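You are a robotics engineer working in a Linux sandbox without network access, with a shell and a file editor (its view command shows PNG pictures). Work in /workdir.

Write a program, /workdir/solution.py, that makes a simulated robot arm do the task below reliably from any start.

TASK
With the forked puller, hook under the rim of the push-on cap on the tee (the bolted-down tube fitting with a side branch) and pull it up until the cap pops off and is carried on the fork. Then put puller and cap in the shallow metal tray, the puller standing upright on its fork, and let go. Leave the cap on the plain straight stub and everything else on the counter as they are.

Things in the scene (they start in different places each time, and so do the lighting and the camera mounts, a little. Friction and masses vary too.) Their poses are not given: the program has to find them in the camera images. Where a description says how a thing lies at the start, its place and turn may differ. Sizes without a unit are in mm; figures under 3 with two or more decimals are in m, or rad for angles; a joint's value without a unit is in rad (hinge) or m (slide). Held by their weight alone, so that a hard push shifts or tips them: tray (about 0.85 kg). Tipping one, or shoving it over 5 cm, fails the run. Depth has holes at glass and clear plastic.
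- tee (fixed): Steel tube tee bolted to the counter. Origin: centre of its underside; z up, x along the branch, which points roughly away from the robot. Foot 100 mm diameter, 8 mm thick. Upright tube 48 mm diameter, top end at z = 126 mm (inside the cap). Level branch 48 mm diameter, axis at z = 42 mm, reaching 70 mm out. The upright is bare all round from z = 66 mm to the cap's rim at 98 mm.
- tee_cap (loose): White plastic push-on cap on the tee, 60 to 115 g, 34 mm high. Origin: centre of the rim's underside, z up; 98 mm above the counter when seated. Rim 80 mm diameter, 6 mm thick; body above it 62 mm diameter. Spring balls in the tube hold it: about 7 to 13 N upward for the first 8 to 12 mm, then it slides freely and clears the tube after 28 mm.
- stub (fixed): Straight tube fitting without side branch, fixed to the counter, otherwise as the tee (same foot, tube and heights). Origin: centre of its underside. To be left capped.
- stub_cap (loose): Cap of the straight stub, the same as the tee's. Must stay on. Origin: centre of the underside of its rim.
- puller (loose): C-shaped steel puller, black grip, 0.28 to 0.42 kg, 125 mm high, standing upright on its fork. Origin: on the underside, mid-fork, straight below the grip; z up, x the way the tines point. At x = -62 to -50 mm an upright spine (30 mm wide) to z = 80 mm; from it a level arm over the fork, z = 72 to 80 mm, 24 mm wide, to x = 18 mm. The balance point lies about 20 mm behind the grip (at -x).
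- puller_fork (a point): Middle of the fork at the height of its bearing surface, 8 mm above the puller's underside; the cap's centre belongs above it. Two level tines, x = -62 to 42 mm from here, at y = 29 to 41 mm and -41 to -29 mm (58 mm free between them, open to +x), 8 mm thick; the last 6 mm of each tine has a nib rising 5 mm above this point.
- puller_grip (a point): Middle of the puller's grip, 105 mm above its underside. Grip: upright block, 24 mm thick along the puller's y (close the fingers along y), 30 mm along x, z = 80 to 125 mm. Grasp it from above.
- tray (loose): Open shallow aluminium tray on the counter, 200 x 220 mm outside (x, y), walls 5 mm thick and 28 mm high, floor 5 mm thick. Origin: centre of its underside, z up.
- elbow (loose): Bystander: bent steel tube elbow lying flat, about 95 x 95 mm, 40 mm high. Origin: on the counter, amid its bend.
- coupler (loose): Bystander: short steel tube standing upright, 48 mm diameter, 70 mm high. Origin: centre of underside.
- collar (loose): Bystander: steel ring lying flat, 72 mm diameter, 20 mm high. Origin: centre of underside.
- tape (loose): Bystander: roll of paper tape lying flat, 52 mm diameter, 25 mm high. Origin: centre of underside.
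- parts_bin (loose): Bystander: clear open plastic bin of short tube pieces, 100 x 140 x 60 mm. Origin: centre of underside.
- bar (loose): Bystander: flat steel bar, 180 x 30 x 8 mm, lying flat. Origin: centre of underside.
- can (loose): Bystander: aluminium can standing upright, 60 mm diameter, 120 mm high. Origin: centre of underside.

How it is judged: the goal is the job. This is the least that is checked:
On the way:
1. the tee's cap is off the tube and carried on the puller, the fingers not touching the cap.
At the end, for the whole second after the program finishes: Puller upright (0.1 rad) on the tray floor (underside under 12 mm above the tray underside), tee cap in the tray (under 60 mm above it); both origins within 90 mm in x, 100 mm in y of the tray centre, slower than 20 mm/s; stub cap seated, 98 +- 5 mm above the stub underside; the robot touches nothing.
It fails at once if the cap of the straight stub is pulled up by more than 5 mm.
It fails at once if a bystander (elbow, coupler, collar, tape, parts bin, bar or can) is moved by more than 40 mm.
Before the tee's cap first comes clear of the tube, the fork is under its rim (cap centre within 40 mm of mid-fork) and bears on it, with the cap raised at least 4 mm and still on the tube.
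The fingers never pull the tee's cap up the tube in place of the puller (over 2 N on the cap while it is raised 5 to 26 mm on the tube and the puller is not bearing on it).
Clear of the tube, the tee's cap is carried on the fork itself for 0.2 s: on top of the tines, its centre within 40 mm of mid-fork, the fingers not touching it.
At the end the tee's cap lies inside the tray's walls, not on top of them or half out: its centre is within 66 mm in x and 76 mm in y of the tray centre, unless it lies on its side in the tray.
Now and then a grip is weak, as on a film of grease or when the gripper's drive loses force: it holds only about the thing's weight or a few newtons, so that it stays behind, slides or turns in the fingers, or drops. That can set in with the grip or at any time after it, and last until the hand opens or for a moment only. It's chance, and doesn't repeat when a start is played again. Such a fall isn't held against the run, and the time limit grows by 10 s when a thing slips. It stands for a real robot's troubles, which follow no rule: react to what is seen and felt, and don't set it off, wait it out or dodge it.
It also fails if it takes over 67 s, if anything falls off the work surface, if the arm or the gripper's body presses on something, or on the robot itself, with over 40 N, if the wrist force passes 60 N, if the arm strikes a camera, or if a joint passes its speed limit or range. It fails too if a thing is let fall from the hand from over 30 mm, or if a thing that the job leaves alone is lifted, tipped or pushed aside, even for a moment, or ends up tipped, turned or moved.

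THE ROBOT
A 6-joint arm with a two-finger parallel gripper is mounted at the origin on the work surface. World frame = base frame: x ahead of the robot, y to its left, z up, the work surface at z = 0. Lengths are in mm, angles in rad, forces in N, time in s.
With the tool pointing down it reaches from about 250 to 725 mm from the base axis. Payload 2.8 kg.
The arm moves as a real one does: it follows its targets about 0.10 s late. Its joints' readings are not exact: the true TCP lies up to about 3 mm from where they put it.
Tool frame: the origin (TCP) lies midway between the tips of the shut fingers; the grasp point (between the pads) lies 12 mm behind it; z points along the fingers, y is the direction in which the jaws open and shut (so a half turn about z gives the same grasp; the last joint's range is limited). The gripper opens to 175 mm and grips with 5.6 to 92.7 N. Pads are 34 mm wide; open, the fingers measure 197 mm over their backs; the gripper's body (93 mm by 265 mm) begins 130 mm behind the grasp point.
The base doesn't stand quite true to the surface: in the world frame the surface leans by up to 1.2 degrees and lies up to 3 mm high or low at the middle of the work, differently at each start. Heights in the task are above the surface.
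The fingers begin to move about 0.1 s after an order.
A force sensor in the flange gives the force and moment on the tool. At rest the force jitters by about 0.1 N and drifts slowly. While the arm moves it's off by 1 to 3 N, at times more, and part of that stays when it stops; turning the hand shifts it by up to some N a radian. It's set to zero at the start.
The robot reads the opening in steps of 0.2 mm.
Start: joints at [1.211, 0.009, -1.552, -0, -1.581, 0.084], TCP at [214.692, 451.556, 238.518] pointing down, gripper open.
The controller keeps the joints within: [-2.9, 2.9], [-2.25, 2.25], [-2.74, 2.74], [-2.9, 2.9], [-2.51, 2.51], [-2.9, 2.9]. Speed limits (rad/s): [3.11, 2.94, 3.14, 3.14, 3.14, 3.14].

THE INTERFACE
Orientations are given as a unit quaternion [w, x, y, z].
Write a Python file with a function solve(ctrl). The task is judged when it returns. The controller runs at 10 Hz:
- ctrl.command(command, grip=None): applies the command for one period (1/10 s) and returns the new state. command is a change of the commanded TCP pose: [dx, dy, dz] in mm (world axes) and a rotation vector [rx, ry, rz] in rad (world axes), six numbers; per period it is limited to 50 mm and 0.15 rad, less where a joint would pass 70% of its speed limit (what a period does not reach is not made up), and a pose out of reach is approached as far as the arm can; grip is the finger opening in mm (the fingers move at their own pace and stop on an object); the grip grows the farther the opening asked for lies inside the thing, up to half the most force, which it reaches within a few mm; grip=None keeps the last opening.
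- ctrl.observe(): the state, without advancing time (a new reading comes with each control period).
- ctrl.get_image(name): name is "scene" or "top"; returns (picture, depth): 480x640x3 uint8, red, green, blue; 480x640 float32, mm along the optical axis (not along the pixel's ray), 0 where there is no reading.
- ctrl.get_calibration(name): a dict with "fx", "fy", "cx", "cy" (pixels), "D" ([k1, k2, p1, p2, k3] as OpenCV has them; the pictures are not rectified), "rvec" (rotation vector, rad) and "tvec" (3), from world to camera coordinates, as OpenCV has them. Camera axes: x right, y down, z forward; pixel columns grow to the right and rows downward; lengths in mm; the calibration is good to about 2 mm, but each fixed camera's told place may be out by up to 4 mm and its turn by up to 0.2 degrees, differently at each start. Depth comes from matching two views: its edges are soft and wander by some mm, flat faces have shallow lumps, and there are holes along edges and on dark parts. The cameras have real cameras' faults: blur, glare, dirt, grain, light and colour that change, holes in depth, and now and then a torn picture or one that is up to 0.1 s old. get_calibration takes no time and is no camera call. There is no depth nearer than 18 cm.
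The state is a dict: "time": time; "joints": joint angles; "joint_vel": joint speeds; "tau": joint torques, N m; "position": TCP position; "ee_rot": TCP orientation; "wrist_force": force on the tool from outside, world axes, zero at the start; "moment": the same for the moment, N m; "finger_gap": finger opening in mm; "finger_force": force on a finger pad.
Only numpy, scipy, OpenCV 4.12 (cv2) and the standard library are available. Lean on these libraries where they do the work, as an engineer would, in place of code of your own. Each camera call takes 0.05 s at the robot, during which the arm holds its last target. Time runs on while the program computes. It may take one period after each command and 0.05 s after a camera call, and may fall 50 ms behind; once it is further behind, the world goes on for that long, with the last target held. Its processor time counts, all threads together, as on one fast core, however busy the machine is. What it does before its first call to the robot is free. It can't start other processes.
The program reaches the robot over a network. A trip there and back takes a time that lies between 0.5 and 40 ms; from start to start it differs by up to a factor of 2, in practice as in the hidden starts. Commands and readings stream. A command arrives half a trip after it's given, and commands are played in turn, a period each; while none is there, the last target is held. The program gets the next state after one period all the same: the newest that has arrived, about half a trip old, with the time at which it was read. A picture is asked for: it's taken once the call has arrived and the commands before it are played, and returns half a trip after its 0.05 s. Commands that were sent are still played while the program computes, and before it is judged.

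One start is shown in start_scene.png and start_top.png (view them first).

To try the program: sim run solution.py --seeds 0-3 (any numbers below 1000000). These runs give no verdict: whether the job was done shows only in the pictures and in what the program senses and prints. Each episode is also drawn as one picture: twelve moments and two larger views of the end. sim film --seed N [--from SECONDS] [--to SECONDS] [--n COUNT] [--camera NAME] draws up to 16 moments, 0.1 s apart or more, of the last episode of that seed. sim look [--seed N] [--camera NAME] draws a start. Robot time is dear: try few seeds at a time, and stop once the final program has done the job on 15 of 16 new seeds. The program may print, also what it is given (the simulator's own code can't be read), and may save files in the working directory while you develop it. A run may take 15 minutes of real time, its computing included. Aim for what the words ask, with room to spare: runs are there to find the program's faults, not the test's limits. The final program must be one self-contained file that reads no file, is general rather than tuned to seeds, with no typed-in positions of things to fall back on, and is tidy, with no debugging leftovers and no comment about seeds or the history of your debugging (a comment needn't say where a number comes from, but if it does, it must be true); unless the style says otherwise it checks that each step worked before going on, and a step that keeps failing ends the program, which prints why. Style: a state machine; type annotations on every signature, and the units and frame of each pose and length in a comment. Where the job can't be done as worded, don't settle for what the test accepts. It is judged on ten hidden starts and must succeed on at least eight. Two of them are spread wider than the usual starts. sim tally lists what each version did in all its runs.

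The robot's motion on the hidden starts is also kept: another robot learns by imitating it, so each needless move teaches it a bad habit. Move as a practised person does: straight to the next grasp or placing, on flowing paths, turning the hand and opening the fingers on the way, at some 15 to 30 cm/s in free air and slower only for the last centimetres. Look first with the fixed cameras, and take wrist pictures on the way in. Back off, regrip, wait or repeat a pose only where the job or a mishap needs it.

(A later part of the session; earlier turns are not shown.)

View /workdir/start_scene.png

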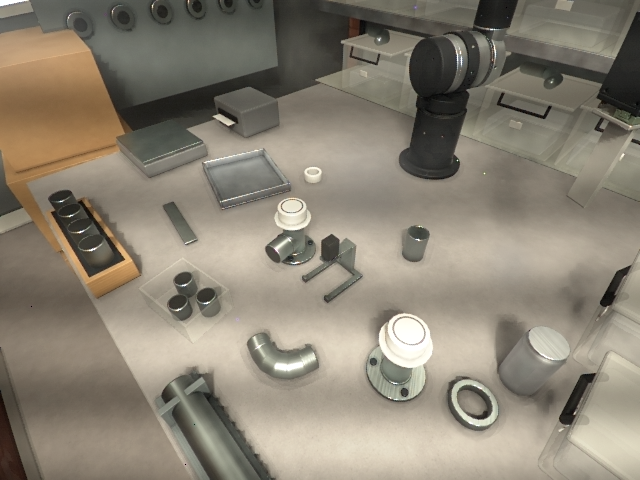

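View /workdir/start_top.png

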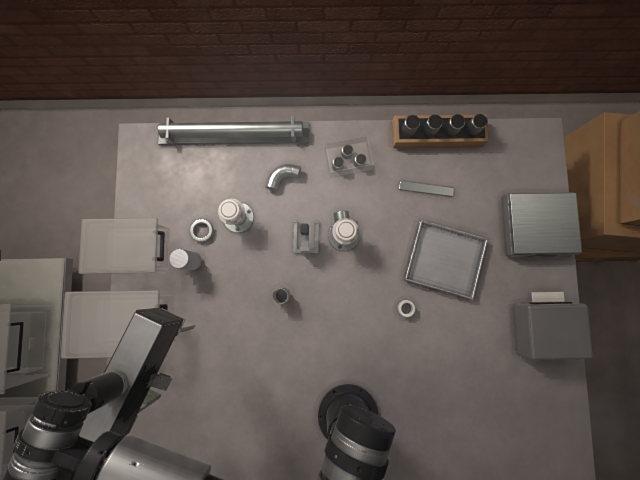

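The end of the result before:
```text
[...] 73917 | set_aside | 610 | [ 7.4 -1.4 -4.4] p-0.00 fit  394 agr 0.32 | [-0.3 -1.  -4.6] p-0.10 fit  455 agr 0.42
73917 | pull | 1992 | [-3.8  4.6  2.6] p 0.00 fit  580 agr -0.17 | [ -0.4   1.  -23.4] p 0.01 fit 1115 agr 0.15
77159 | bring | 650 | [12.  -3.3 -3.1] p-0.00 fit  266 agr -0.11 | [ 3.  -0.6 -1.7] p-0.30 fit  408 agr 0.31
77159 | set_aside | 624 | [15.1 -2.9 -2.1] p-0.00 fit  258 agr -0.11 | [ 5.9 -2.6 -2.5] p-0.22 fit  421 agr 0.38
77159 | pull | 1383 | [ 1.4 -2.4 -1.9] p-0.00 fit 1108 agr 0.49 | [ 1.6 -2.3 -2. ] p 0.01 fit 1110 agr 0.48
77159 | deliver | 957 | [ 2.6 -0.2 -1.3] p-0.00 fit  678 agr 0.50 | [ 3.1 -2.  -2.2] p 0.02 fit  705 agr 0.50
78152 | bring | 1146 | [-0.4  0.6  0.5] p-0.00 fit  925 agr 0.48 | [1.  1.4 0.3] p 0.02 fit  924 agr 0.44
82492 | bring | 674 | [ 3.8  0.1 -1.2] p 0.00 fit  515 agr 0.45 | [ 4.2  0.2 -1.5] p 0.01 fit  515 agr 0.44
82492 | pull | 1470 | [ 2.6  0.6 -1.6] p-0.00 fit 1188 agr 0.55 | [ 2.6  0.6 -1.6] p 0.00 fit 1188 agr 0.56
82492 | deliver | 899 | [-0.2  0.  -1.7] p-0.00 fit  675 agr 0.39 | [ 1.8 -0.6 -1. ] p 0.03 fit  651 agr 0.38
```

```bash
cd /workdir; python3 lg.py 73917 3.3 5.6; python3 lg.py 62828 3.5 6.3|cut -c1-150; python3 lg.py 73917 13.3 15.5
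```

```text
 3.35 grasp   [458.60  31.10  92.70] F [-0.40 -0.20 -0.90] M [ 0.01  0.04 -0.02] gap 55.9 ff 0.0 v 0.10
 3.45 grasp   [458.90  31.20  90.00] F [-0.20  0.40 -0.30] M [ 0.01  0.02 -0.01] gap 55.9 ff 0.0 v 0.03
 3.55 grasp   [459.30  31.20  89.90] F [-0.00  0.20  0.20] M [ 0.02  0.02 -0.01] gap 40.3 ff 0.0 v 0.00
 3.65 grasp   [459.30  31.20  89.90] F [-0.10  0.30  1.50] M [ 0.13  0.12 -0.02] gap 23.8 ff 46.3 v 0.00
 3.75 bring   [459.30  31.20  89.90] F [-0.10  0.10  1.30] M [0.09 0.12 0.00] gap 23.8 ff 46.3 v 0.00
 3.85 bring   [458.40  31.10  91.00] F [ 0.20  0.60 -5.40] M [ 0.09 -0.03  0.00] gap 23.8 ff 46.3 v 0.15
 3.95 bring   [457.40  30.90  99.60] F [-0.10  0.40 -5.20] M [ 0.07  0.01 -0.01] gap 23.8 ff 46.3 v 0.26
 4.05 bring   [458.40  31.10 115.50] F [ 1.10 -0.30 -4.20] M [ 0.06 -0.06  0.01] gap 23.8 ff 46.3 v 0.37
 4.15 bring   [459.10  32.60 134.70] F [-1.10 -1.10 -2.70] M [-0.05 -0.05  0.01] gap 23.8 ff 46.3 v 0.37
 4.25 bring   [459.70  37.70 151.60] F [-0.90 -0.30 -1.60] M [-0.08 -0.05 -0.00] gap 23.8 ff 46.3 v 0.55
 4.35 bring   [459.80  47.30 162.20] F [ 0.80 -0.30 -3.10] M [-0.10 -0.06 -0.00] gap 23.8 ff 46.3 v 0.90
 4.45 bring   [459.80  61.80 167.60] F [ 0.50  0.00 -2.50] M [-0.05 -0.00  0.02] gap 23.8 ff 46.3 v 1.22
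 4.55 bring   [459.60  80.20 169.00] F [ 0.40  0.50 -2.80] M [ 0.02 -0.02 -0.01] gap 23.8 ff 46.3 v 1.36
 4.65 bring   [459.10  99.70 168.70] F [ 0.20  0.20 -3.50] M [ 0.06 -0.02  0.01] gap 23.8 ff 46.3 v 1.39
 4.75 bring   [458.70 118.90 168.60] F [ 0.30  0.40 -2.40] M [ 0.09 -0.03 -0.01] gap 23.8 ff 46.3 v 1.32
 4.85 bring   [458.30 136.50 168.60] F [-0.50  1.40 -2.70] M [ 0.13 -0.02  0.00] gap 23.8 ff 46.3 v 1.10
 4.95 bring   [458.00 150.50 168.50] F [-0.90  1.10 -2.80] M [0.06 0.09 0.01] gap 23.9 ff 28.0 v 0.82
 5.05 bring   [457.80 160.30 168.40] F [ 0.10  0.80 -4.10] M [ 0.14 -0.08  0.01] gap 23.8 ff 46.3 v 0.54
 5.15 bring   [457.60 166.10 168.40] F [ 0.20  1.00 -3.10] M [ 0.14  0.01 -0.04] gap 23.8 ff 46.3 v 0.26
 5.25 bring   [457.60 167.90 168.10] F [ 0.10  1.00 -2.90] M [ 0.10 -0.03 -0.00] gap 23.8 ff 46.4 v 0.07
 5.35 bring   [457.60 167.80 167.70] F [-0.00  0.20 -3.30] M [ 0.02 -0.04  0.00] gap 23.8 ff 46.4 v 0.01
 5.55 set_aside [457.60 167.80 167.40] F [ 0.20 -0.10 -4.10] M [ 0.04 -0.06  0.00] gap 23.8 ff 46.3 v 0.03
 3.59 grasp   [489.30  69.10  88.20] F [ 1.10 -0.90 -0.30] M [0.06 0.11 0.07] gap 55.9 ff 0.0 v 0.03
 3.69 grasp   [489.70  69.00  88.20] F [ 1.70 -1.00  0.50] M [0.06 0.08 0.04] gap 40.3 ff 0.0 v 0.00
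 3.79 grasp   [489.90  68.90  88.10] F [ 1.40 -3.20 -0.50] M [-0.21  0.05  0.04] gap 23.9 ff 46.3 v 0.01
 3.89 bring   [489.90  68.90  88.10] F [ 1.30 -0.80 -1.00] M [0.13 0.17 0.03] gap 23.9 ff 46.3 v 0.00
 3.99 bring   [488.80  68.60  89.20] F [ 1.70 -0.30 -4.60] M [0.06 0.02 0.05] gap 23.9 ff 46.3 v 0.16
 4.09 bring   [487.80  68.30  97.70] F [ 0.10 -0.30 -4.80] M [0.02 0.04 0.06] gap 23.9 ff 46.3 v 0.26
 4.19 bring   [488.80  68.50 113.80] F [ 0.80 -0.80 -4.40] M [0.04 0.03 0.05] gap 23.9 ff 46.3 v 0.36
 4.29 bring   [489.70  69.50 133.90] F [ 0.30 -2.60 -3.70] M [-0.15  0.04  0.07] gap 23.9 ff 46.3 v 0.42
 4.39 bring   [491.50  76.60 154.60] F [ 1.60 -2.20 -2.60] M [-0.18  0.08  0.07] gap 23.9 ff 46.3 v 0.39
 4.49 bring   [494.60  91.30 172.60] F [ 0.50 -3.70 -1.40] M [-0.21  0.06  0.04] gap 23.9 ff 46.3 v 0.42
 4.59 bring   [498.30 112.90 185.30] F [ 1.20 -2.30 -2.30] M [-0.05  0.03  0.05] gap 23.9 ff 46.3 v 0.45
 4.69 bring   [501.90 137.60 194.60] F [ 1.50 -1.10 -2.50] M [0.05 0.07 0.07] gap 23.9 ff 46.3 v 0.48
 4.79 bring   [505.70 162.50 203.80] F [ 1.60 -1.40 -3.30] M [0.04 0.07 0.06] gap 23.9 ff 46.3 v 0.53
 4.89 bring   [509.60 187.20 213.30] F [ 1.50 -0.70 -3.40] M [0.06 0.05 0.07] gap 23.9 ff 46.3 v 0.57
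 4.99 bring   [513.70 211.70 223.00] F [ 1.30 -1.40 -3.10] M [0.03 0.02 0.06] gap 23.9 ff 46.3 v 0.62
 5.09 bring   [517.70 236.20 232.70] F [ 0.50 -1.90 -2.60] M [0.04 0.05 0.07] gap 23.9 ff 46.3 v 0.67
 5.19 bring   [521.80 260.40 242.20] F [ 0.00 -0.30 -3.20] M [0.10 0.04 0.09] gap 23.9 ff 46.3 v 0.69
 5.29 bring   [525.60 282.90 250.30] F [ 1.90 -0.30 -1.90] M [0.20 0.01 0.06] gap 23.9 ff 46.3 v 0.60
 5.39 bring   [528.80 301.20 254.30] F [ 2.20  0.30 -1.70] M [ 0.22 -0.00  0.09] gap 23.9 ff 46.3 v 0.39
 5.49 bring   [530.40 313.70 251.30] F [ 2.00  0.10 -1.30] M [ 0.29 -0.11  0.07] gap 23.9 ff 46.3 v 0.21
 5.59 bring   [531.20 321.40 240.90] F [ 2.00 -0.80 -1.30] M [0.20 0.01 0.07] gap 23.9 ff 46.3 v 0.29
 5.69 bring   [532.30 325.20 224.40] F [ 1.30 -1.30 -3.50] M [0.08 0.18 0.08] gap 23.9 ff 31.2 v 0.34
 5.79 bring   [531.90 325.00 206.40] F [ 2.20 -0.70 -2.80] M [0.04 0.10 0.07] gap 23.8 ff 46.4 v 0.34
 5.89 bring   [531.80 324.90 189.80] F [ 2.50 -1.20 -3.20] M [0.04 0.08 0.08] gap 23.8 ff 46.4 v 0.30
 5.99 bring   [531.80 325.00 176.10] F [ 1.60 -1.60 -4.00] M [0.03 0.07 0.08] gap 23.8 ff 46.4 v 0.21
 6.09 bring   [531.90 325.00 167.30] F [ 1.90 -1.80 -3.00] M [0.04 0.10 0.09] gap 23.8 ff 46.3 v 0.10
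 6.19 bring   [532.10 325.20 164.20] F [ 1.20 -0.90 -3.10] M [0.05 0.05 0.07] gap 23.8 ff 46.4 v 0.03
13.35 hook_under [551.70 199.60 166.70] F [ 0.00  1.00 -3.10] M [ 0.07 -0.17  0.01] gap 23.8 ff 46.3 v 0.15
13.45 pull    [553.90 200.30 166.70] F [-0.20  0.30 -3.50] M [ 0.06 -0.14 -0.00] gap 23.8 ff 46.3 v 0.05
13.55 pull    [553.60 200.10 168.70] F [-0.60  0.40 -3.60] M [ 0.04 -0.05 -0.00] gap 23.8 ff 46.4 v 0.07
13.65 pull    [553.50 200.10 172.00] F [-0.60  1.00 -2.70] M [ 0.03 -0.06 -0.01] gap 23.8 ff 46.4 v 0.08
13.75 pull    [553.70 200.20 176.70] F [-0.70 -0.00 -3.40] M [ 0.03 -0.06  0.01] gap 23.8 ff 46.3 v 0.08
13.85 pull    [553.90 200.30 181.60] F [-0.00 -0.10 -5.70] M [ 0.07 -0.17  0.02] gap 23.8 ff 46.4 v 0.08
13.95 pull    [553.80 200.20 185.70] F [ 0.10  0.90 -9.20] M [ 0.15 -0.21 -0.01] gap 23.8 ff 46.3 v 0.08
14.05 pull    [553.60 200.20 189.80] F [ 0.60  1.20 -9.50] M [ 0.16 -0.16 -0.01] gap 23.8 ff 46.3 v 0.09
14.15 pull    [553.70 200.10 194.80] F [ 0.80 -1.60 -4.40] M [-0.79 -0.31  0.00] gap 23.8 ff 46.4 v 0.09
14.25 pull    [553.80 200.20 200.00] F [ 0.80 -0.10 -5.20] M [-0.41 -0.19  0.01] gap 23.8 ff 46.4 v 0.13
14.35 pull    [553.90 199.50 207.70] F [-0.10  1.00 -5.10] M [ 0.05 -0.02 -0.03] gap 23.8 ff 46.4 v 0.19
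14.45 pull    [554.80 198.60 217.90] F [-0.80  0.70  0.30] M [-0.01  0.00  0.00] gap 36.2 ff 0.0 v 0.18
14.60 hang    [555.40 198.40 224.60] F [0.90 1.10 0.40] M [ 0.07 -0.15  0.03] gap 39.9 ff 0.0 v 0.04
14.70 hang    [555.00 198.20 218.00] F [-0.70 -0.30  1.40] M [0.03 0.00 0.00] gap 40.0 ff 0.0 v 0.21
14.80 hang    [554.50 197.90 206.90] F [-0.90  0.40 -1.00] M [ 0.01  0.02 -0.00] gap 40.0 ff 0.0 v 0.22
14.90 hang    [554.20 197.60 197.10] F [-0.50  0.80 -0.80] M [ 0.00  0.04 -0.02] gap 24.4 ff 0.0 v 0.14
15.00 hang    [554.30 197.50 191.30] F [-0.70  0.20 -0.40] M [0.02 0.03 0.00] gap 11.8 ff 0.0 v 0.06
15.10 hang    [554.50 197.60 189.80] F [-0.50 -0.10  0.20] M [0.01 0.01 0.01] gap 10.2 ff 0.0 v 0.00
15.20 review  [554.50 197.60 189.70] F [-0.70  0.20 -0.40] M [0.02 0.04 0.02] gap 10.0 ff 0.0 v 0.00
15.30 review  [554.50 197.60 189.80] F [-0.30  0.30  0.10] M [0.01 0.02 0.01] gap 25.6 ff 0.0 v 0.00
15.40 review  [554.70 197.70 190.10] F [-0.30  0.30 -0.00] M [ 0.02 -0.01  0.02] gap 48.7 ff 0.0 v 0.01
15.50 review  [554.50 197.60 190.80] F [ 0.30  0.10 -0.10] M [ 0.02  0.03 -0.01] gap 55.1 ff 0.0 v 0.04
```

```bash
cd /workdir; cp solution.py v1.py; python3 - <<'E'
s=open('/workdir/solution.py').read()
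head=s[:s.index("# ------------------------------------------------------------------- the job")]
job='''# ------------------------------------------------------------------- the job

GRASP_Z = 101.0      # mm, puller frame: a little below the grip's middle, for more pad on it
GRIP_WIDTH = 24.0    # mm
OPEN = 56.0          # mm, finger opening round the puller's grip
SHUT = 10.0          # mm, opening asked for to hold
CAP_OPEN = 104.0     # mm, finger opening round a loose cap
HOOK_Z = 77.0        # mm, puller's underside as it goes in: midway between branch and rim
HANG_Z = RIM_Z + CAP.high[2] - ARM_Z  # mm, puller's underside when its arm rests on the seated cap
CLEAR_Z = 137.0      # mm, puller's underside at the end of the pull
STAND_OFF = 100.0    # mm from mid-fork to the tube's axis before hooking
HOOK_DEPTH = 2.0     # mm that mid-fork goes past the axis: the cap then sits between nibs and spine
SIDE_BY_SIDE = 50.0  # mm along the tray's y from its middle, for puller and cap when they are apart
FLANGE_LEVER = 0.39  # m from the force sensor down to the tines
BLUR_DEPTH = 1.8     # mm too far off that the puller's thin parts read, blurred into the background
LOOK_SPEED = 50.0    # mm/s while a picture is taken on the way
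FALLEN = 1.0         # rad of lean from which the puller has to be stood up first
MAX_VISITS = 5       # of one state, before the job is given up


class State(Enum):
    SURVEY = auto()     # find everything with the fixed cameras
    GRASP = auto()      # take the puller by its grip
    BRING = auto()      # carry it to the tee and see how it lies in the fingers
    HOOK = auto()       # slide the fork under the rim
    PULL = auto()       # pull the cap off the tube
    DELIVER = auto()    # stand the puller in the tray
    REVIEW = auto()     # let go, see where puller and cap are, decide what is left to do
    SET_ASIDE = auto()  # mishap: stand the puller on the counter
    HANG = auto()       # mishap: rest a slipping puller by its arm on the tee's cap
    STAND_UP = auto()   # mishap: put a fallen puller back on its fork
    FETCH_CAP = auto()  # mishap: bring a fallen cap to the tray
    DONE = auto()


class Job:
    """The state machine: each state's method does its step, checks it and returns the next state."""

    layout: Layout
    arm: Arm
    others: cKDTree  # of layout.others
    fixed: Array     # mm, sparse points of the tee and the surroundings
    puller: Array    # frame of the puller where it was last seen or is expected to be
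    cap: Array       # frame of the tee's cap, likewise
    held: Array      # frame of the puller in the hand frame, as last seen
    grasped: Array   # the same, when the hold was last known to be sound
    hook: Array      # frame on the counter at the tube's axis, x the way the fork goes in

    def __init__(self, ctrl: Any) -> None:
        self.ctrl = ctrl
        self.scene = Camera(ctrl, "scene")
        self.cameras = [Camera(ctrl, "top"), self.scene]
        self.cap_on_tee = True
        self.cap_on_fork = False

    def run(self) -> None:
        steps = {State.SURVEY: self.look_round, State.GRASP: self.grasp, State.BRING: self.bring,
                 State.HOOK: self.hook_under, State.PULL: self.pull, State.DELIVER: self.deliver,
                 State.REVIEW: self.review, State.SET_ASIDE: self.set_aside, State.HANG: self.hang,
                 State.STAND_UP: self.stand_up, State.FETCH_CAP: self.fetch_cap}
        state, visits = State.SURVEY, Counter()
        while state is not State.DONE:
            visits[state] += 1
            if visits[state] > MAX_VISITS and state is not State.REVIEW:
                raise Failure(f"step {state.name} keeps failing")
            state = steps[state]()

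    def report(self, trouble: str, state: State) -> State:
        """Say what went wrong and pass on the state that deals with it."""
        print(f"{self.ctrl.observe()['time']:.1f} s: {trouble}; next {state.name}")
        return state

    # -- what is felt and seen

    def lost(self) -> bool:
        """Whether the fingers, told to hold, hold nothing."""
        return self.arm.gap < GRIP_WIDTH - 5 or max(self.arm.squeeze) < 0.5

    def weak(self) -> bool:
        """Whether the fingers hold with much less than their force."""
        return max(self.arm.squeeze) < 15

    def slipped(self, slide: float = 6.0, turn: float = 0.1) -> bool:
        """Whether the puller was seen to have slid (mm) or turned (rad) more than this in the fingers."""
        change = np.linalg.inv(self.grasped) @ self.held
        return lean(change) > turn or apply(change, np.array([0, 0, GRASP_Z]))[2] < GRASP_Z - slide

    def carried(self) -> Array:
        """Frame of the held puller at the commanded hand pose."""
        return hand_frame(self.arm.pose) @ self.held

    def engaged(self) -> bool:
        """Whether the puller's tines reach under the rim of the cap on the tee."""
        x, y, _ = local(self.puller, self.layout.tee[:3, 3] + (0, 0, self.puller[2, 3]))
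        return self.cap_on_tee and -25 < x < 78 and abs(y) < 22

    def in_tray(self, position: Array, margin: float) -> bool:
        """Whether position (mm) lies over the tray, margin mm or more inside its outer edge."""
        return bool((np.abs(local(self.layout.tray, position)[:2]) < TRAY.high[:2] - margin).all())

    def obstacles(self, *things: tuple[Shape, Array]) -> Array:
        """Points (mm) to keep clear of: the tee, the surroundings and the shapes at their frames."""
        return np.vstack([self.fixed] + [apply(pose, shape.skin) for shape, pose in things])

    def fresh_points(self, points: Array) -> Array:
        """The points (mm) that belong neither to the hand nor to the tee or the surroundings."""
        x, y, z = local(self.arm.hand(), points).T
        is_hand = (z > 110) | ((z > -18) & (np.abs(x) < 26) & (np.abs(y) < self.arm.gap / 2 + 22))
        points = without(points[~is_hand], BARE_TEE, self.layout.tee, 7)
        return points[np.isinf(self.others.query(points, distance_upper_bound=8)[0])]

    def sight_held(self, shape: Shape, pictures: int) -> Array:
        """Look at the puller in the fingers. Returns its frame in the hand frame."""
        self.scene.shoot(pictures)
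        hand, eye = self.arm.hand(), self.scene.pose[:3, 3]
        points = self.fresh_points(around(raised_points([self.scene], 15), hand[:3, 3], 110))
        if shape is PULLER:
            points = without(points, CAP, self.cap, 8)
        slips = [hand @ frame((0, 0, -slide), turn=(0, pitch, 0)) @ self.grasped
                 for slide in (0, 8, 16, 24) for pitch in np.arange(-4, 5) * 0.12]
        slip = slips[int(agreement([self.scene], shape, slips).argmax())]
        fits = [refine(points, shape, hand @ self.held, (0, 1, 2), eye=eye),
                refine(points, shape, slip, (0, 1, 2, 4), eye=eye)]
        unturned, turned = (np.sum(1 / (1 + (shape.distance(local(f, points), local(f, eye)) / 3) ** 2))
                            for f in fits)
        pose = fits[int(turned > 1.07 * unturned)]
        back = eye - pose[:3, 3]
        return np.linalg.inv(hand) @ frame(BLUR_DEPTH * back / np.linalg.norm(back)) @ pose

    def check_for_slip(self, shape: Shape) -> None:
        """Look on the way, and take over the puller's place in the fingers if it has slipped."""
        before, self.held = self.held, self.sight_held(shape, 1)
        if not self.slipped():
            self.held = before

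    def locate(self) -> bool:
        """Find the puller and the cap, first where they are expected; False if either is not seen."""
        for camera in self.cameras:
            camera.shoot(3)
        points = raised_points(self.cameras, 9)
        tray = self.layout.tray = refine(points[points[:, 2] > 13], TRAY, self.layout.tray, (0, 1, 5))
        points = without_strays(without(self.fresh_points(things_in_reach(points)), TRAY, tray, 7))
        cap = find(self.cameras, points, CAP, self.cap, CAP_TURNS)
        if cap is None:
            return False
        puller = find(self.cameras, without(points, CAP, cap, 6), PULLER, self.puller, PULLER_TURNS)
        if puller is None:
            return False
        self.cap = cap
        self.puller = frame(puller[:3, 3], heading(puller)) if lean(puller) < 0.12 else puller
        x, y, z = local(self.layout.tee, cap[:3, 3])
        self.cap_on_tee = np.hypot(x, y) < 15 and RIM_Z - 10 < z < TUBE_TOP + 6
        x, y, z = local(puller, cap_centre(cap))
        self.cap_on_fork = (not self.cap_on_tee and lean(puller) < FALLEN
                            and abs(x) < 25 and abs(y) < 16 and 15 < z < 45)
        return True

    # -- plans

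    def hook_pose(self, along: float, z: float) -> Array:
        """The hand pose with mid-fork along mm past the tube's axis and the underside at z (mm)."""
        return pose_for(self.hook @ frame((along, 0, z)) @ np.linalg.inv(self.held))

    def plan_grasp(self) -> Array:
        """Choose the hand pose for the grasp and, with it, the way the fork will go in."""
        halves = (0.0, np.pi)
        grasps = [pose_for(self.puller @ frame((0, 0, GRASP_Z), half)) for half in halves]
        tee = self.layout.tee
        if self.engaged() or not self.cap_on_tee:
            self.hook = frame(tee[:3, 3], heading(self.puller))
            return min(grasps, key=lambda g: abs(g[3] - self.arm.pose[3]) + 10 * (not wrist_allows(g)))
        lane = np.array([PULLER.low[:2] - (STAND_OFF + 12, 14), PULLER.high[:2] + (12, 14)])
        options = []
        for askew in np.arange(-16, 17) * 0.1:
            hook = tee @ frame(yaw=askew)
            height = highest_under(self.layout.others, np.array([*tee[:3, 3], heading(hook)]), lane)
            crowding = 4 * (height > HOOK_Z - 15) + 100 * (height > HOOK_Z + 3)
            for grasp, half in zip(grasps, halves):
                ends = [pose_for(hook @ frame((x, 0, 0), half)) for x in (-STAND_OFF, 0)]
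                if all(map(wrist_allows, [grasp] + ends)) and np.hypot(*ends[0][:2]) > REACH[0]:
                    turning = abs(ends[0][3] - grasp[3]) + 0.3 * abs(grasp[3] - self.arm.pose[3])
                    options.append((turning + 4 * abs(askew) + crowding, grasp, hook))
        cost, grasp, self.hook = min(options, key=lambda o: o[0], default=(np.inf, None, None))
        if cost > 100:
            raise Failure("no free way in for the fork")
        return grasp

    def standing_pose(self, place: Array, yaw: float) -> Array:
        """Hand pose at about the yaw (rad) that stands the puller with its footprint centred on place (mm)."""
        middle = wrist_yaw(place)
        yaw = np.clip(yaw, middle - WRIST_RANGE + 0.1, middle + WRIST_RANGE - 0.1)
        puller = frame(place, yaw + heading(self.grasped)) @ frame((10, 0, 0))
        return hand_pose(puller @ np.linalg.inv(self.grasped), yaw)

    def tray_place(self, away_from: Array) -> Array:
        """Place (mm) on the tray's floor in the half that is farther from the position (mm)."""
        side = np.copysign(SIDE_BY_SIDE, -local(self.layout.tray, away_from)[1])
        return apply(self.layout.tray, np.array([0, side, TRAY_FLOOR]))

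    def free_places(self) -> Array:
        """x, y (mm) on the counter with room for the puller, the nearest to the hand first."""
        radius = np.linalg.norm(CELL_XY, axis=2)
        usable = (self.layout.room > 85) & (radius > REACH[0] + 50) & (radius < REACH[1] - 50)
        places = np.vstack([CELL_XY[usable], apply(self.layout.puller, np.array([-10, 0, 0]))[:2]])
        if not self.cap_on_tee and not self.cap_on_fork:
            places = places[np.linalg.norm(places - self.cap[:2, 3], axis=1) > 120]
        return places[np.argsort(np.linalg.norm(places - self.arm.pose[:2], axis=1))]

    def plan_stand_up(self) -> tuple[Array, Array]:
        """Hand poses to take the fallen puller by its grip and, tilted the other way, to stand it."""
        up = self.puller[:3, 2]
        pivot = np.cross(up, (0, 0, 1))
        jaws = max(self.puller[:3, :2].T, key=lambda axis: abs(axis @ pivot))
        jaws = jaws * np.sign(jaws @ pivot)
        grip = frame(apply(self.puller, np.array([0, 0, 108])))
        grip[:3, :3] = np.c_[np.cross(jaws, up), jaws, up]  # its +x side faces the counter
        obstacles = self.obstacles((CAP, self.cap))
        places = self.free_places()
        places = places[np.sort(np.unique(places // 30, axis=0, return_index=True)[1])]
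        options = []
        for slant, half in product((0.6, 0.4, 0.2, 0.0), (0.0, np.pi)):
            swing = lean(self.puller) - slant  # rad from the puller's z to the hand's
            hand = grip @ frame(turn=(0, -swing, 0)) @ frame(yaw=half)
            hand[2, 3] += max(0.0, 5 - apply(hand, fingers(OPEN))[:, 2].min())
            take = pose_for(hand)
            if swing > 1.85 or not wrist_allows(take, 0.5) or not hand_fits(take, obstacles):
                continue
            upright = np.linalg.inv(frame(yaw=heading(grip)) @ np.linalg.inv(grip))
            for place, side in product(places, (np.pi / 2, -np.pi / 2)):
                short = max(0.0, min(0.25, swing - 1.1))  # rad that the puller rocks on by itself
                stood = frame((*place, 108), wrist_yaw(place) + side, (0, short, 0)) @ np.linalg.inv(grip)
                stood[2, 3] -= PULLER.bottom(stood @ self.puller)
                put = pose_for(stood @ hand)
                if wrist_allows(put, 0.9) and hand_fits(put, obstacles):
                    cost = np.linalg.norm(put[:2] - take[:2]) / 200 + abs(put[3] - take[3]) + 3 * swing
                    options.append((cost + 10 * finger_clash(take, OPEN, obstacles), take, put))
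                    break
        if not options:
            raise Failure("the puller has fallen over where the hand cannot stand it up")
        return min(options, key=lambda o: o[0])[1:]

    # -- moves that several states share

    def take(self, goal: Array, opening: float, obstacles: Array) -> bool:
        """Bring the open fingers along their own axis to the hand pose and close them.

        False if they strike something on the way.
        """
        above = hand_pose(hand_frame(goal) @ frame((0, 0, 45)), goal[3])
        rise, corner = route(self.arm.pose, above, fingers(opening), obstacles, 0, 25)
        path = [corner, Waypoint(above, 200, 10), Waypoint(goal, 130 if goal[2] > 80 else 60)]
        if rise.pose[2] > self.arm.pose[2] + 10:
            path.insert(0, rise)
        free = self.arm.force[2]
        if not self.arm.follow(path, opening, lambda: self.arm.force[2] > free + 12):
            self.arm.yield_to_contact()
            return False
        self.arm.set_fingers(SHUT)
        return True

    def lower_until_borne(self, expected: Array, doubt: float) -> None:
        """Go down to the hand pose where contact is expected, slowly within doubt mm of it, till borne."""
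        unloaded = self.arm.force[2]
        slow = raised(expected, min(doubt, self.arm.pose[2] - expected[2]))
        self.arm.follow([Waypoint(slow, 110), Waypoint(raised(expected, -doubt - 4), 14)],
                        stop=lambda: self.arm.force[2] > unloaded + 5.5 or self.lost())
        self.arm.yield_to_contact()

    def carry_to(self, goal: Array, drop: float, end_speed: float) -> bool:
        """Carry the puller to the hand pose, ending with drop mm or more of descent; False if it is lost."""
        load = apply(hand_frame(self.arm.pose * (0, 0, 0, 0, 1, 1)) @ self.held, PULLER.skin)
        obstacles = self.obstacles() if self.cap_on_fork else self.obstacles((CAP, self.cap))
        corners = route(self.arm.pose, goal, load, obstacles, 15, drop)
        return self.arm.follow(corners + [Waypoint(goal, 180)], stop=self.lost, end_speed=end_speed)

    def stand_puller(self, place: Array, yaw: float) -> State:
        """Carry the puller to place (mm, on the surface that is to bear it) and stand it there."""
        goal = self.standing_pose(place, yaw)

        def touching() -> Array:
            return raised(goal, place[2] - PULLER.bottom(hand_frame(goal) @ self.held))

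        if not self.carry_to(raised(touching(), 45), 20, LOOK_SPEED):
            return self.report("the puller fell on the way", State.REVIEW)
        self.check_for_slip(LOADED_PULLER if self.cap_on_fork else PULLER)
        self.lower_until_borne(touching(), 10.0 if self.slipped() else 5.0)
        self.puller = frame((*self.carried()[:2, 3], place[2]), heading(self.carried()))
        if self.cap_on_fork:
            self.cap = self.puller @ frame((0, 0, FORK_Z))
        return State.REVIEW

    def sideways_give(self) -> Callable[[], Array]:
        """An offset (hand pose) that grows away from the tube whenever a tine presses on it."""
        rest, shift = self.arm.moment, 0.0

        def offset() -> Array:
            nonlocal shift
            push = (self.arm.moment - rest) @ self.hook[:3, 0] / FLANGE_LEVER  # N along the hook's y
            if abs(push) > 0.9:
                shift = float(np.clip(shift + np.sign(push) * min(0.6 + 0.3 * abs(push), 2.5), -12, 12))
            return np.r_[shift * self.hook[:3, 1], 0, 0, 0]

        return offset

    def back_out(self, trouble: str) -> State:
        """Draw the fork back from the tube, to line it up afresh."""
        self.arm.yield_to_contact()
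        back = np.r_[self.hook[:3, 0], 0, 0, 0] * (STAND_OFF + local(self.hook, self.carried()[:3, 3])[0])
        self.arm.follow([Waypoint(self.arm.pose - back, 100)], stop=self.lost)
        return self.report(trouble, State.BRING)

    def dropped_at_tee(self) -> State:
        """The puller has left the fingers with its fork round the tube: expect it hanging on the cap."""
        self.puller = self.hook @ frame((0, 0, HANG_Z))
        return self.report("the puller slid out of the fingers", State.REVIEW)

    def let_go(self) -> None:
        """Open the fingers, draw them back along their own axis and bring the hand upright."""
        self.arm.set_fingers(max(OPEN, min(self.arm.gap + 20, CAP_OPEN)))
        back = hand_pose(hand_frame(self.arm.pose) @ frame((0, 0, 70)), self.arm.pose[3])
        clear = np.array([*back[:2], np.clip(back[2], 175, 265), back[3], 0, 0])
        if lean(hand_frame(back)) > 0.3:
            clear[2] = max(clear[2], 220)
            over = raised(back, clear[2] - back[2])
            self.arm.follow([Waypoint(back, 150, 20), Waypoint(over, 150, 30), Waypoint(clear, 150)])
        else:
            self.arm.follow([Waypoint(clear)])
        self.arm.settle()

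    def stand_back(self) -> None:
        """Swing the arm aside so that it hides nothing from the cameras."""
        azimuth = np.arctan2(self.arm.pose[1], self.arm.pose[0])
        azimuth += 0.6 if azimuth < 0.4 else -0.6
        goal = np.array([380 * np.cos(azimuth), 380 * np.sin(azimuth), 260, 0, 0, 0])
        goal[3] = wrist_yaw(goal)
        self.arm.follow([Waypoint(raised(self.arm.pose, 260 - self.arm.pose[2]), FAST, 40), Waypoint(goal)])
        self.arm.settle()

    # -- states

    def look_round(self) -> State:
        try:
            self.layout = survey(self.cameras)
        except Failure as trouble:
            return self.report(str(trouble), State.SURVEY)
        self.arm = Arm(self.ctrl, self.layout.counter)
        self.others = cKDTree(self.layout.others)
        self.fixed = thin(np.vstack([self.layout.others, apply(self.layout.tee, BARE_TEE.skin)]), 6)
        self.puller, self.cap = self.layout.puller, self.layout.tee @ frame((0, 0, RIM_Z))
        return State.GRASP

    def grasp(self) -> State:
        if not self.take(self.plan_grasp(), OPEN, self.obstacles((PULLER, self.puller), (CAP, self.cap))):
            return self.report("the fingers struck something", State.REVIEW)
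        if abs(self.arm.gap - GRIP_WIDTH) > 4 or self.weak():
            return self.report("the fingers have no firm hold of the grip", State.REVIEW)
        seen = np.linalg.inv(self.arm.hand()) @ self.puller
        self.held = self.grasped = frame((0, 0, seen[2, 3]), np.pi * (seen[0, 0] < 0))
        if not self.cap_on_tee:
            return State.DELIVER
        return State.HOOK if self.engaged() else State.BRING

    def bring(self) -> State:
        if not self.carry_to(self.hook_pose(-STAND_OFF, HOOK_Z), 0, 0):
            return self.report("the puller left the fingers", State.REVIEW)
        self.arm.settle()
        self.held = self.sight_held(PULLER, 2)
        if self.lost():
            return self.report("the puller left the fingers", State.REVIEW)
        if self.weak() or self.slipped(10, 0.16):
            return self.report("the puller is slipping in the fingers", State.SET_ASIDE)
        self.grasped = self.held
        return State.HOOK

    def hook_under(self) -> State:
        along, _, z = local(self.hook, self.carried()[:3, 3])
        rest = self.arm.force
        mouth = -55.0  # mm along: the tine tips are about to pass the tube
        path = [Waypoint(self.hook_pose(HOOK_DEPTH, HOOK_Z), 70)]
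        if along < mouth:
            path.insert(0, Waypoint(self.hook_pose(mouth, HOOK_Z), 130, 5))
        if z < HANG_Z - 25:  # taken up from the foot of the tee: rise with the grip clear of the rim
            path[:0] = [Waypoint(self.hook_pose(min(along, -64.0), h), 80, 5) for h in (z + 8, HOOK_Z)]
        if self.arm.follow(path, nudge=self.sideways_give(),
                           stop=lambda: self.lost() or np.linalg.norm(self.arm.force - rest) > 14):
            return State.PULL
        return self.dropped_at_tee() if self.lost() else self.back_out("the fork struck something")

    def pull(self) -> State:
        start, rest = self.arm.pose, self.arm.force[2]
        pulls = [0.0]  # N
        bearing = RIM_Z - FORK_Z  # mm, the puller's underside when the tines meet the rim

        def amiss() -> bool:
            """The spring balls should resist over the first 12 mm of the cap's rise and no further."""
            pulls.append(rest - self.arm.force[2])
            rise = (self.arm.hand() @ self.held)[2, 3] - bearing
            return (self.lost() or pulls[-1] > 30 or (self.weak() and rise < 12)
                    or (10 < rise < 20 and max(pulls) < 3) or (17 < rise < 26 and min(pulls[-3:]) > 3.5))

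        path = [Waypoint(raised(start, bearing + 20 - HOOK_Z), 45), Waypoint(raised(start, CLEAR_Z - HOOK_Z), 110)]
        if not self.arm.follow(path, stop=amiss, end_speed=LOOK_SPEED, nudge=self.sideways_give()):
            self.arm.yield_to_contact()
            self.check_for_slip(LOADED_PULLER)
            if self.lost():
                return self.dropped_at_tee()
            if self.weak() or self.slipped() or max(pulls) > 30:
                return self.report("the cap holds and the puller does not", State.HANG)
            self.arm.follow([Waypoint(raised(self.arm.pose, CLEAR_Z - self.carried()[2, 3]), 60)],
                            stop=lambda: self.lost() or rest - self.arm.force[2] > 30)

        self.check_for_slip(LOADED_PULLER)
        if self.lost():
            return self.dropped_at_tee()
        if self.carried()[2, 3] + FORK_Z < TUBE_TOP - 2:
            return self.report("the puller slid in the fingers and the cap is still on the tube", State.HANG)
        on_fork, seated = agreement([self.scene], CAP, [self.carried() @ frame((0, 0, FORK_Z)), self.cap])
        if seated > on_fork:
            return self.back_out("the fork missed the rim")
        self.cap_on_tee, self.cap_on_fork = False, True
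        return State.DELIVER

    def deliver(self) -> State:
        if self.cap_on_fork:
            return self.stand_puller(apply(self.layout.tray, np.array([0, 0, TRAY_FLOOR])), self.arm.pose[3])
        place = self.tray_place(cap_centre(self.cap))
        if np.linalg.norm((cap_centre(self.cap) - place)[:2]) < 88:
            return self.report("the cap lies in the puller's way", State.SET_ASIDE)
        return self.stand_puller(place, nearest_parallel(heading(self.layout.tray), wrist_yaw(place)))

    def review(self) -> State:
        self.let_go()
        for attempt in range(3):
            if attempt:
                self.stand_back()
            if self.locate():
                break
        else:
            raise Failure("cannot find the puller and the cap")
        puller_done = (lean(self.puller) < 0.1 and self.puller[2, 3] < TRAY_FLOOR + 6
                       and self.in_tray(self.puller[:3, 3], 30))
        cap_done = self.in_tray(cap_centre(self.cap), 30) and cap_centre(self.cap)[2] < 52
        if puller_done and cap_done:
            return State.DONE
        if lean(self.puller) > FALLEN:
            return self.report("the puller has fallen over", State.STAND_UP)
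        if self.cap_on_tee or self.cap_on_fork:
            return State.GRASP
        cap_aside = cap_done and abs(local(self.layout.tray, cap_centre(self.cap))[1]) > 88 - SIDE_BY_SIDE
        spots = np.array([cap_centre(self.cap), self.tray_place(self.puller[:3, 3]) + (0, 0, 5)])
        puller_clear = (PULLER.distance(local(self.puller, spots)) > (60, 48)).all()
        return State.FETCH_CAP if puller_clear and not cap_aside else State.GRASP

    def set_aside(self) -> State:
        places = self.free_places()
        if not len(places):
            raise Failure("no room on the counter to set the puller down")
        return self.stand_puller(np.array([*places[0], 0]), self.arm.pose[3])

    def hang(self) -> State:
        self.lower_until_borne(raised(self.arm.pose, HANG_Z + 5 - self.carried()[2, 3]), 12)
        self.puller = self.hook @ frame((0, 0, HANG_Z))
        return State.REVIEW

    def stand_up(self) -> State:
        take, put = self.plan_stand_up()
        if not self.take(take, OPEN, self.obstacles((PULLER, self.puller), (CAP, self.cap))):
            return self.report("the fingers struck something", State.REVIEW)
        if not GRIP_WIDTH - 4 < self.arm.gap < 36 or self.weak():
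            return self.report("the fingers have no firm hold of the grip", State.REVIEW)
        self.held = np.linalg.inv(hand_frame(take)) @ self.puller
        load = np.vstack([apply(hand_frame((take + s * (put - take)) * (0, 0, 0, 0, 1, 1)) @ self.held, PULLER.skin)
                          for s in (0, 0.5, 1)])
        rise, corner = route(take, put, load, self.obstacles((CAP, self.cap)), 60, 60)
        path = [rise, Waypoint(corner.pose, 150, 30), Waypoint(raised(put, 25), 150)]
        if not self.arm.follow(path, stop=self.lost, end_speed=LOOK_SPEED):
            return self.report("the puller fell on the way", State.REVIEW)
        self.lower_until_borne(put, 12)
        self.puller = frame((*self.carried()[:2, 3], 0), heading(self.carried()))
        return State.REVIEW

    def fetch_cap(self) -> State:
        centre = cap_centre(self.cap)
        centre[2] = max(centre[2] + 4, 21)
        obstacles = self.obstacles((PULLER, self.puller))

        def awkwardness(pose: Array) -> float:
            along_axis = abs(hand_frame(pose)[:3, 1] @ self.cap[:3, 2])
            return 100 * finger_clash(pose, CAP_OPEN, obstacles) + 10 * along_axis + abs(pose[3] - self.arm.pose[3])

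        goal = min((np.array([*centre, wrist_yaw(centre) + turn, 0, 0]) for turn in np.arange(-16, 17) * 0.1),
                   key=awkwardness)
        if not self.take(goal, CAP_OPEN, np.vstack([obstacles, apply(self.cap, CAP.skin)])):
            return self.report("the fingers struck something", State.REVIEW)
        if self.lost():
            return self.report("the fingers missed the cap", State.REVIEW)
        held = np.linalg.inv(hand_frame(goal)) @ self.cap
        load = np.vstack([apply(held, CAP.skin), fingers(self.arm.gap)])
        place = self.tray_place(self.puller[:3, 3]) - (0, 0, load[:, 2].min())
        put = np.array([*place, nearest_parallel(heading(self.layout.tray) + np.pi / 2, wrist_yaw(place)), 0, 0])
        path = route(goal, put, load, obstacles, 15, 60) + [Waypoint(raised(put, 25), 180)]
        if not self.arm.follow(path, stop=self.lost, end_speed=LOOK_SPEED):
            return self.report("the cap fell on the way", State.REVIEW)
        self.lower_until_borne(put, 7)
        self.cap = hand_frame(self.arm.pose) @ held
        return State.REVIEW


def solve(ctrl: Any) -> None:
    try:
        Job(ctrl).run()
    except Failure as trouble:
        print(f"Giving up: {trouble}")
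'''
open('/workdir/solution.py','w').write(head+job)
from ed import sub
sub("            upright = np.linalg.inv(frame(yaw=heading(grip)) @ np.linalg.inv(grip))\n","",
"from typing import","from itertools import product\nfrom typing import",
"def turns_of(",'''def find(cameras: Sequence[Camera], points: Array, shape: Shape, guess: Array, turns: Array) -> Array | None:
    """The shape's frame among the points (mm): near the guess if it is there, else anywhere."""
    pose = refine(points, shape, guess, range(6), (18.0, 10.0, 6.0))
    if agreement(cameras, shape, [pose])[0] > 0.33:
        return pose
    return search(cameras, points, shape, turns, pose)


def turns_of(''',
'''def search(cameras: Sequence[Camera], points: Array, shape: Shape, turns: Array) -> Array | None:
    """Find a shape lying anyhow among the points (mm): ICP from many places and turns (n x 3 x 3)."""''',
'''def search(cameras: Sequence[Camera], points: Array, shape: Shape, turns: Array, guess: Array) -> Array | None:
    """Find a shape lying anyhow among the points (mm): ICP from many places and turns (n x 3 x 3)."""''',
"    poses = []\n    for place","    poses = [guess]\n    for place",
"    if not poses:\n        return None\n\n","\n",
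"# ---------------------------------------------------------------- perception",'''def cap_centre(cap: Array) -> Array:
    """The middle (mm) of the cap at the frame."""
    return apply(cap, np.array([0, 0, CAP.high[2] / 2]))


# ---------------------------------------------------------------- perception''',
'''def plane_frame(''','''def nearest_parallel(yaw: float, wanted: float) -> float:
    """The yaw, give or take half turns, that lies nearest to wanted (rad)."""
    return yaw + np.pi * round((wanted - yaw) / np.pi)


def plane_frame(''',
'''def wrist_allows(pose: Array) -> bool:
    """Whether the last joint can take the hand pose."""
    return abs(pose[3] - wrist_yaw(pose)) < WRIST_RANGE
''','''def wrist_allows(pose: Array, spare: float = 0.0) -> bool:
    """Whether the last joint can take the hand pose, with spare rad left for a tilted hand."""
    return abs(pose[3] - wrist_yaw(pose)) < WRIST_RANGE - spare


def fingers(opening: float) -> Array:
    """Corners (mm, hand frame) of the fingertips at the opening (mm)."""
    return np.array([(x, y * (opening / 2 + 11), -12) for x in (-17, 17) for y in (-1, 1)])


def finger_clash(pose: Array, opening: float, obstacles: Array) -> float:
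    """How much (0..1) the obstacle points (mm) are in the way of the fingers at the opening (mm)."""
    x, y, z = local(hand_frame(pose), around(obstacles, pose, 150)).T
    return min(1.0, np.sum((np.abs(x) < 22) & (np.abs(np.abs(y) - opening / 2 - 5) < 10) & (z > -14)) / 30)


def hand_fits(pose: Array, obstacles: Array) -> bool:
    """Whether the arm reaches a tilted hand pose with the gripper's body and the wrist clear of obstacles."""
    hand = hand_frame(pose)
    wrist = apply(hand, np.array([0, 0, WRIST_HEIGHT]))
    if not (REACH[0] + 50 < np.hypot(*wrist[:2]) < REACH[1] + 50 and wrist[0] > 150 and abs(wrist[1]) < 500):
        return False
    x, y, z = local(hand, obstacles[obstacles[:, 2] > 30]).T
    return wrist[2] > 130 and not np.any((np.abs(x) < 70) & (np.abs(y) < 150) & (z > 110))
''',
"REACH = (290.0, 690.0)  # mm from the base axis, with a margin","REACH = (270.0, 700.0)  # mm from the base axis, with a margin\nWRIST_HEIGHT = 400.0  # mm from the grasp point up the fingers to the wrist's centre",
"around(obstacles, pose, 150))\n    return float","around(obstacles, pose, 200))\n    return float",
"        self.speed = 0.0                   # mm/s at the end of the last move\n","        self.speed = 0.0                   # mm/s at the end of the last move\n        self.squeeze = [0.0, 0.0]          # N on a pad in the last two periods\n",
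"        self.pose = pose\n","        self.squeeze = [self.squeeze[1], float(self.state[\"finger_force\"])]\n        self.pose = pose\n",
'''                                or self.state["finger_force"] > 40):''','''                                or (opening < self.gap and self.squeeze[1] > 40)):''',
'''            if np.abs(self.state["joint_vel"]).max() < 0.04:
                return
''','''            if np.abs(self.state["joint_vel"]).max() < 0.04:
                break
        reached = hand_pose(self.hand(), self.pose[3])
        if np.abs((reached - self.pose) / (8, 8, 8, 0.04, 0.04, 0.04)).max() > 1:
            self.pose = reached  # the controller cut a command short
''',
'''        self.step(hand_pose(self.hand(), self.pose[3]))
''','''        self.speed = 0.0
        self.step(hand_pose(self.hand(), self.pose[3]))
''')
E
sed -i 's/set_aside hang fetch_cap/set_aside hang stand_up fetch_cap/' mk.sh
python3 - <<'E'
s=open('/workdir/mk.sh').read()
s=s.replace("Job.sight_held=_s\n","""Job.sight_held=_s
_lc=Job.locate
def _l(self):
    r=_lc(self);print(' locate',r,self.puller[:3,3],'lean %.2f agr %.2f'%(lean(self.puller),agreement(self.cameras,PULLER,[self.puller])[0]),'cap',self.cap[:3,3],'lean %.2f agr %.2f'%(lean(self.cap),agreement(self.cameras,CAP,[self.cap])[0]),self.cap_on_tee,self.cap_on_fork,'tray-rel',local(self.layout.tray,self.puller[:3,3]));return r
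Job.locate=_l
""")
open('/workdir/mk.sh','w').write(s)
E
cat > t8.py <<'E'
from rp import *
import sys,time
rows=[]
for k in sys.argv[1:]:
    d,c,j=load(k);j.plan_grasp()
    I=[i for i in d['img'] if i[0]=='review']
    for n in range(0,min(len(I),12),6):
        j.puller=j.layout.puller;j.cap=j.layout.tee@frame((0,0,98))
        c.q=[i[3] for i in I[n:n+6]];j.arm.state=I[n][2];j.arm.pose=pose_for(j.arm.hand());t=time.time();r=j.locate()
        print(k,n,r,'%.2f'%(time.time()-t),j.puller[:3,3],'%.2f'%lean(j.puller),agreement(j.cameras,PULLER,[j.puller])*100,j.cap[:3,3],'%.2f'%lean(j.cap),agreement(j.cameras,CAP,[j.cap])*100,j.engaged())
        ctr=j.puller[:3,3] if r else j.arm.hand()[:3,3]-(0,0,150)
        rows.append(crop(j.scene,I[n+5][3],ctr+(0,0,40),[(apply(j.puller,PULLER.skin),(0,0,255)),(apply(j.cap,CAP.skin),(255,0,0))],R=75,Z=2))
        if r and lean(j.puller)>1:
            t=time.time()
            try: a,b=j.plan_stand_up();print('   plan',a,b,lean(hand_frame(b)@np.linalg.inv(hand_frame(a))@j.puller),time.time()-t)
            except Failure as e: print(e)
if len(rows)%2: rows.append(rows[0]*0)
cv2.imwrite('d.png',np.vstack([np.hstack(rows[i:i+2]) for i in range(0,len(rows),2)]))
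E
python3 t8.py 47121 60550 101053 78152 73917 70148
```

View /workdir/d.png

```text
47121 0 True 0.53 [417.   79.8  41. ] 1.82 [64.5] [515.1  46.1  99.9] 0.06 [54.5] False
the puller has fallen over where the hand cannot stand it up
60550 0 False 0.37 [475.8 103.6   0. ] 0.00 [-30.] [632.9 345.   98. ] 0.00 [48.7] False
60550 6 True 0.45 [644.9 351.4  65.1] 0.17 [15.4] [632.4 345.1 102.1] 0.13 [59.1] True
101053 0 True 1.06 [ 588.  -240.9   43. ] 1.38 [49.1] [ 612.6 -295.6   42.9] 3.05 [33.9] False
the puller has fallen over where the hand cannot stand it up
78152 0 True 0.42 [497.4 310.7  70.6] 0.88 [35.8] [484.9 313.7  99.7] 0.04 [76.] True
73917 0 True 0.45 [446.3 142.8   0.2] 0.00 [33.7] [553.8 198.   99.2] 0.04 [57.9] False
73917 6 True 0.86 [443.3 119.6  99.4] 2.37 [31.8] [554.1 197.3 109.9] 0.11 [66.1] False
the puller has fallen over where the hand cannot stand it up
70148 0 False 0.23 [455.8 147.3   0. ] 0.00 [-32.7] [558.7 -14.   98. ] 0.00 [-45.] False
70148 6 True 0.46 [ 557.8 -166.6   40.4] 1.81 [53.5] [ 542.1 -185.7   38.5] 1.91 [64.8] False
the puller has fallen over where the hand cannot stand it up
```

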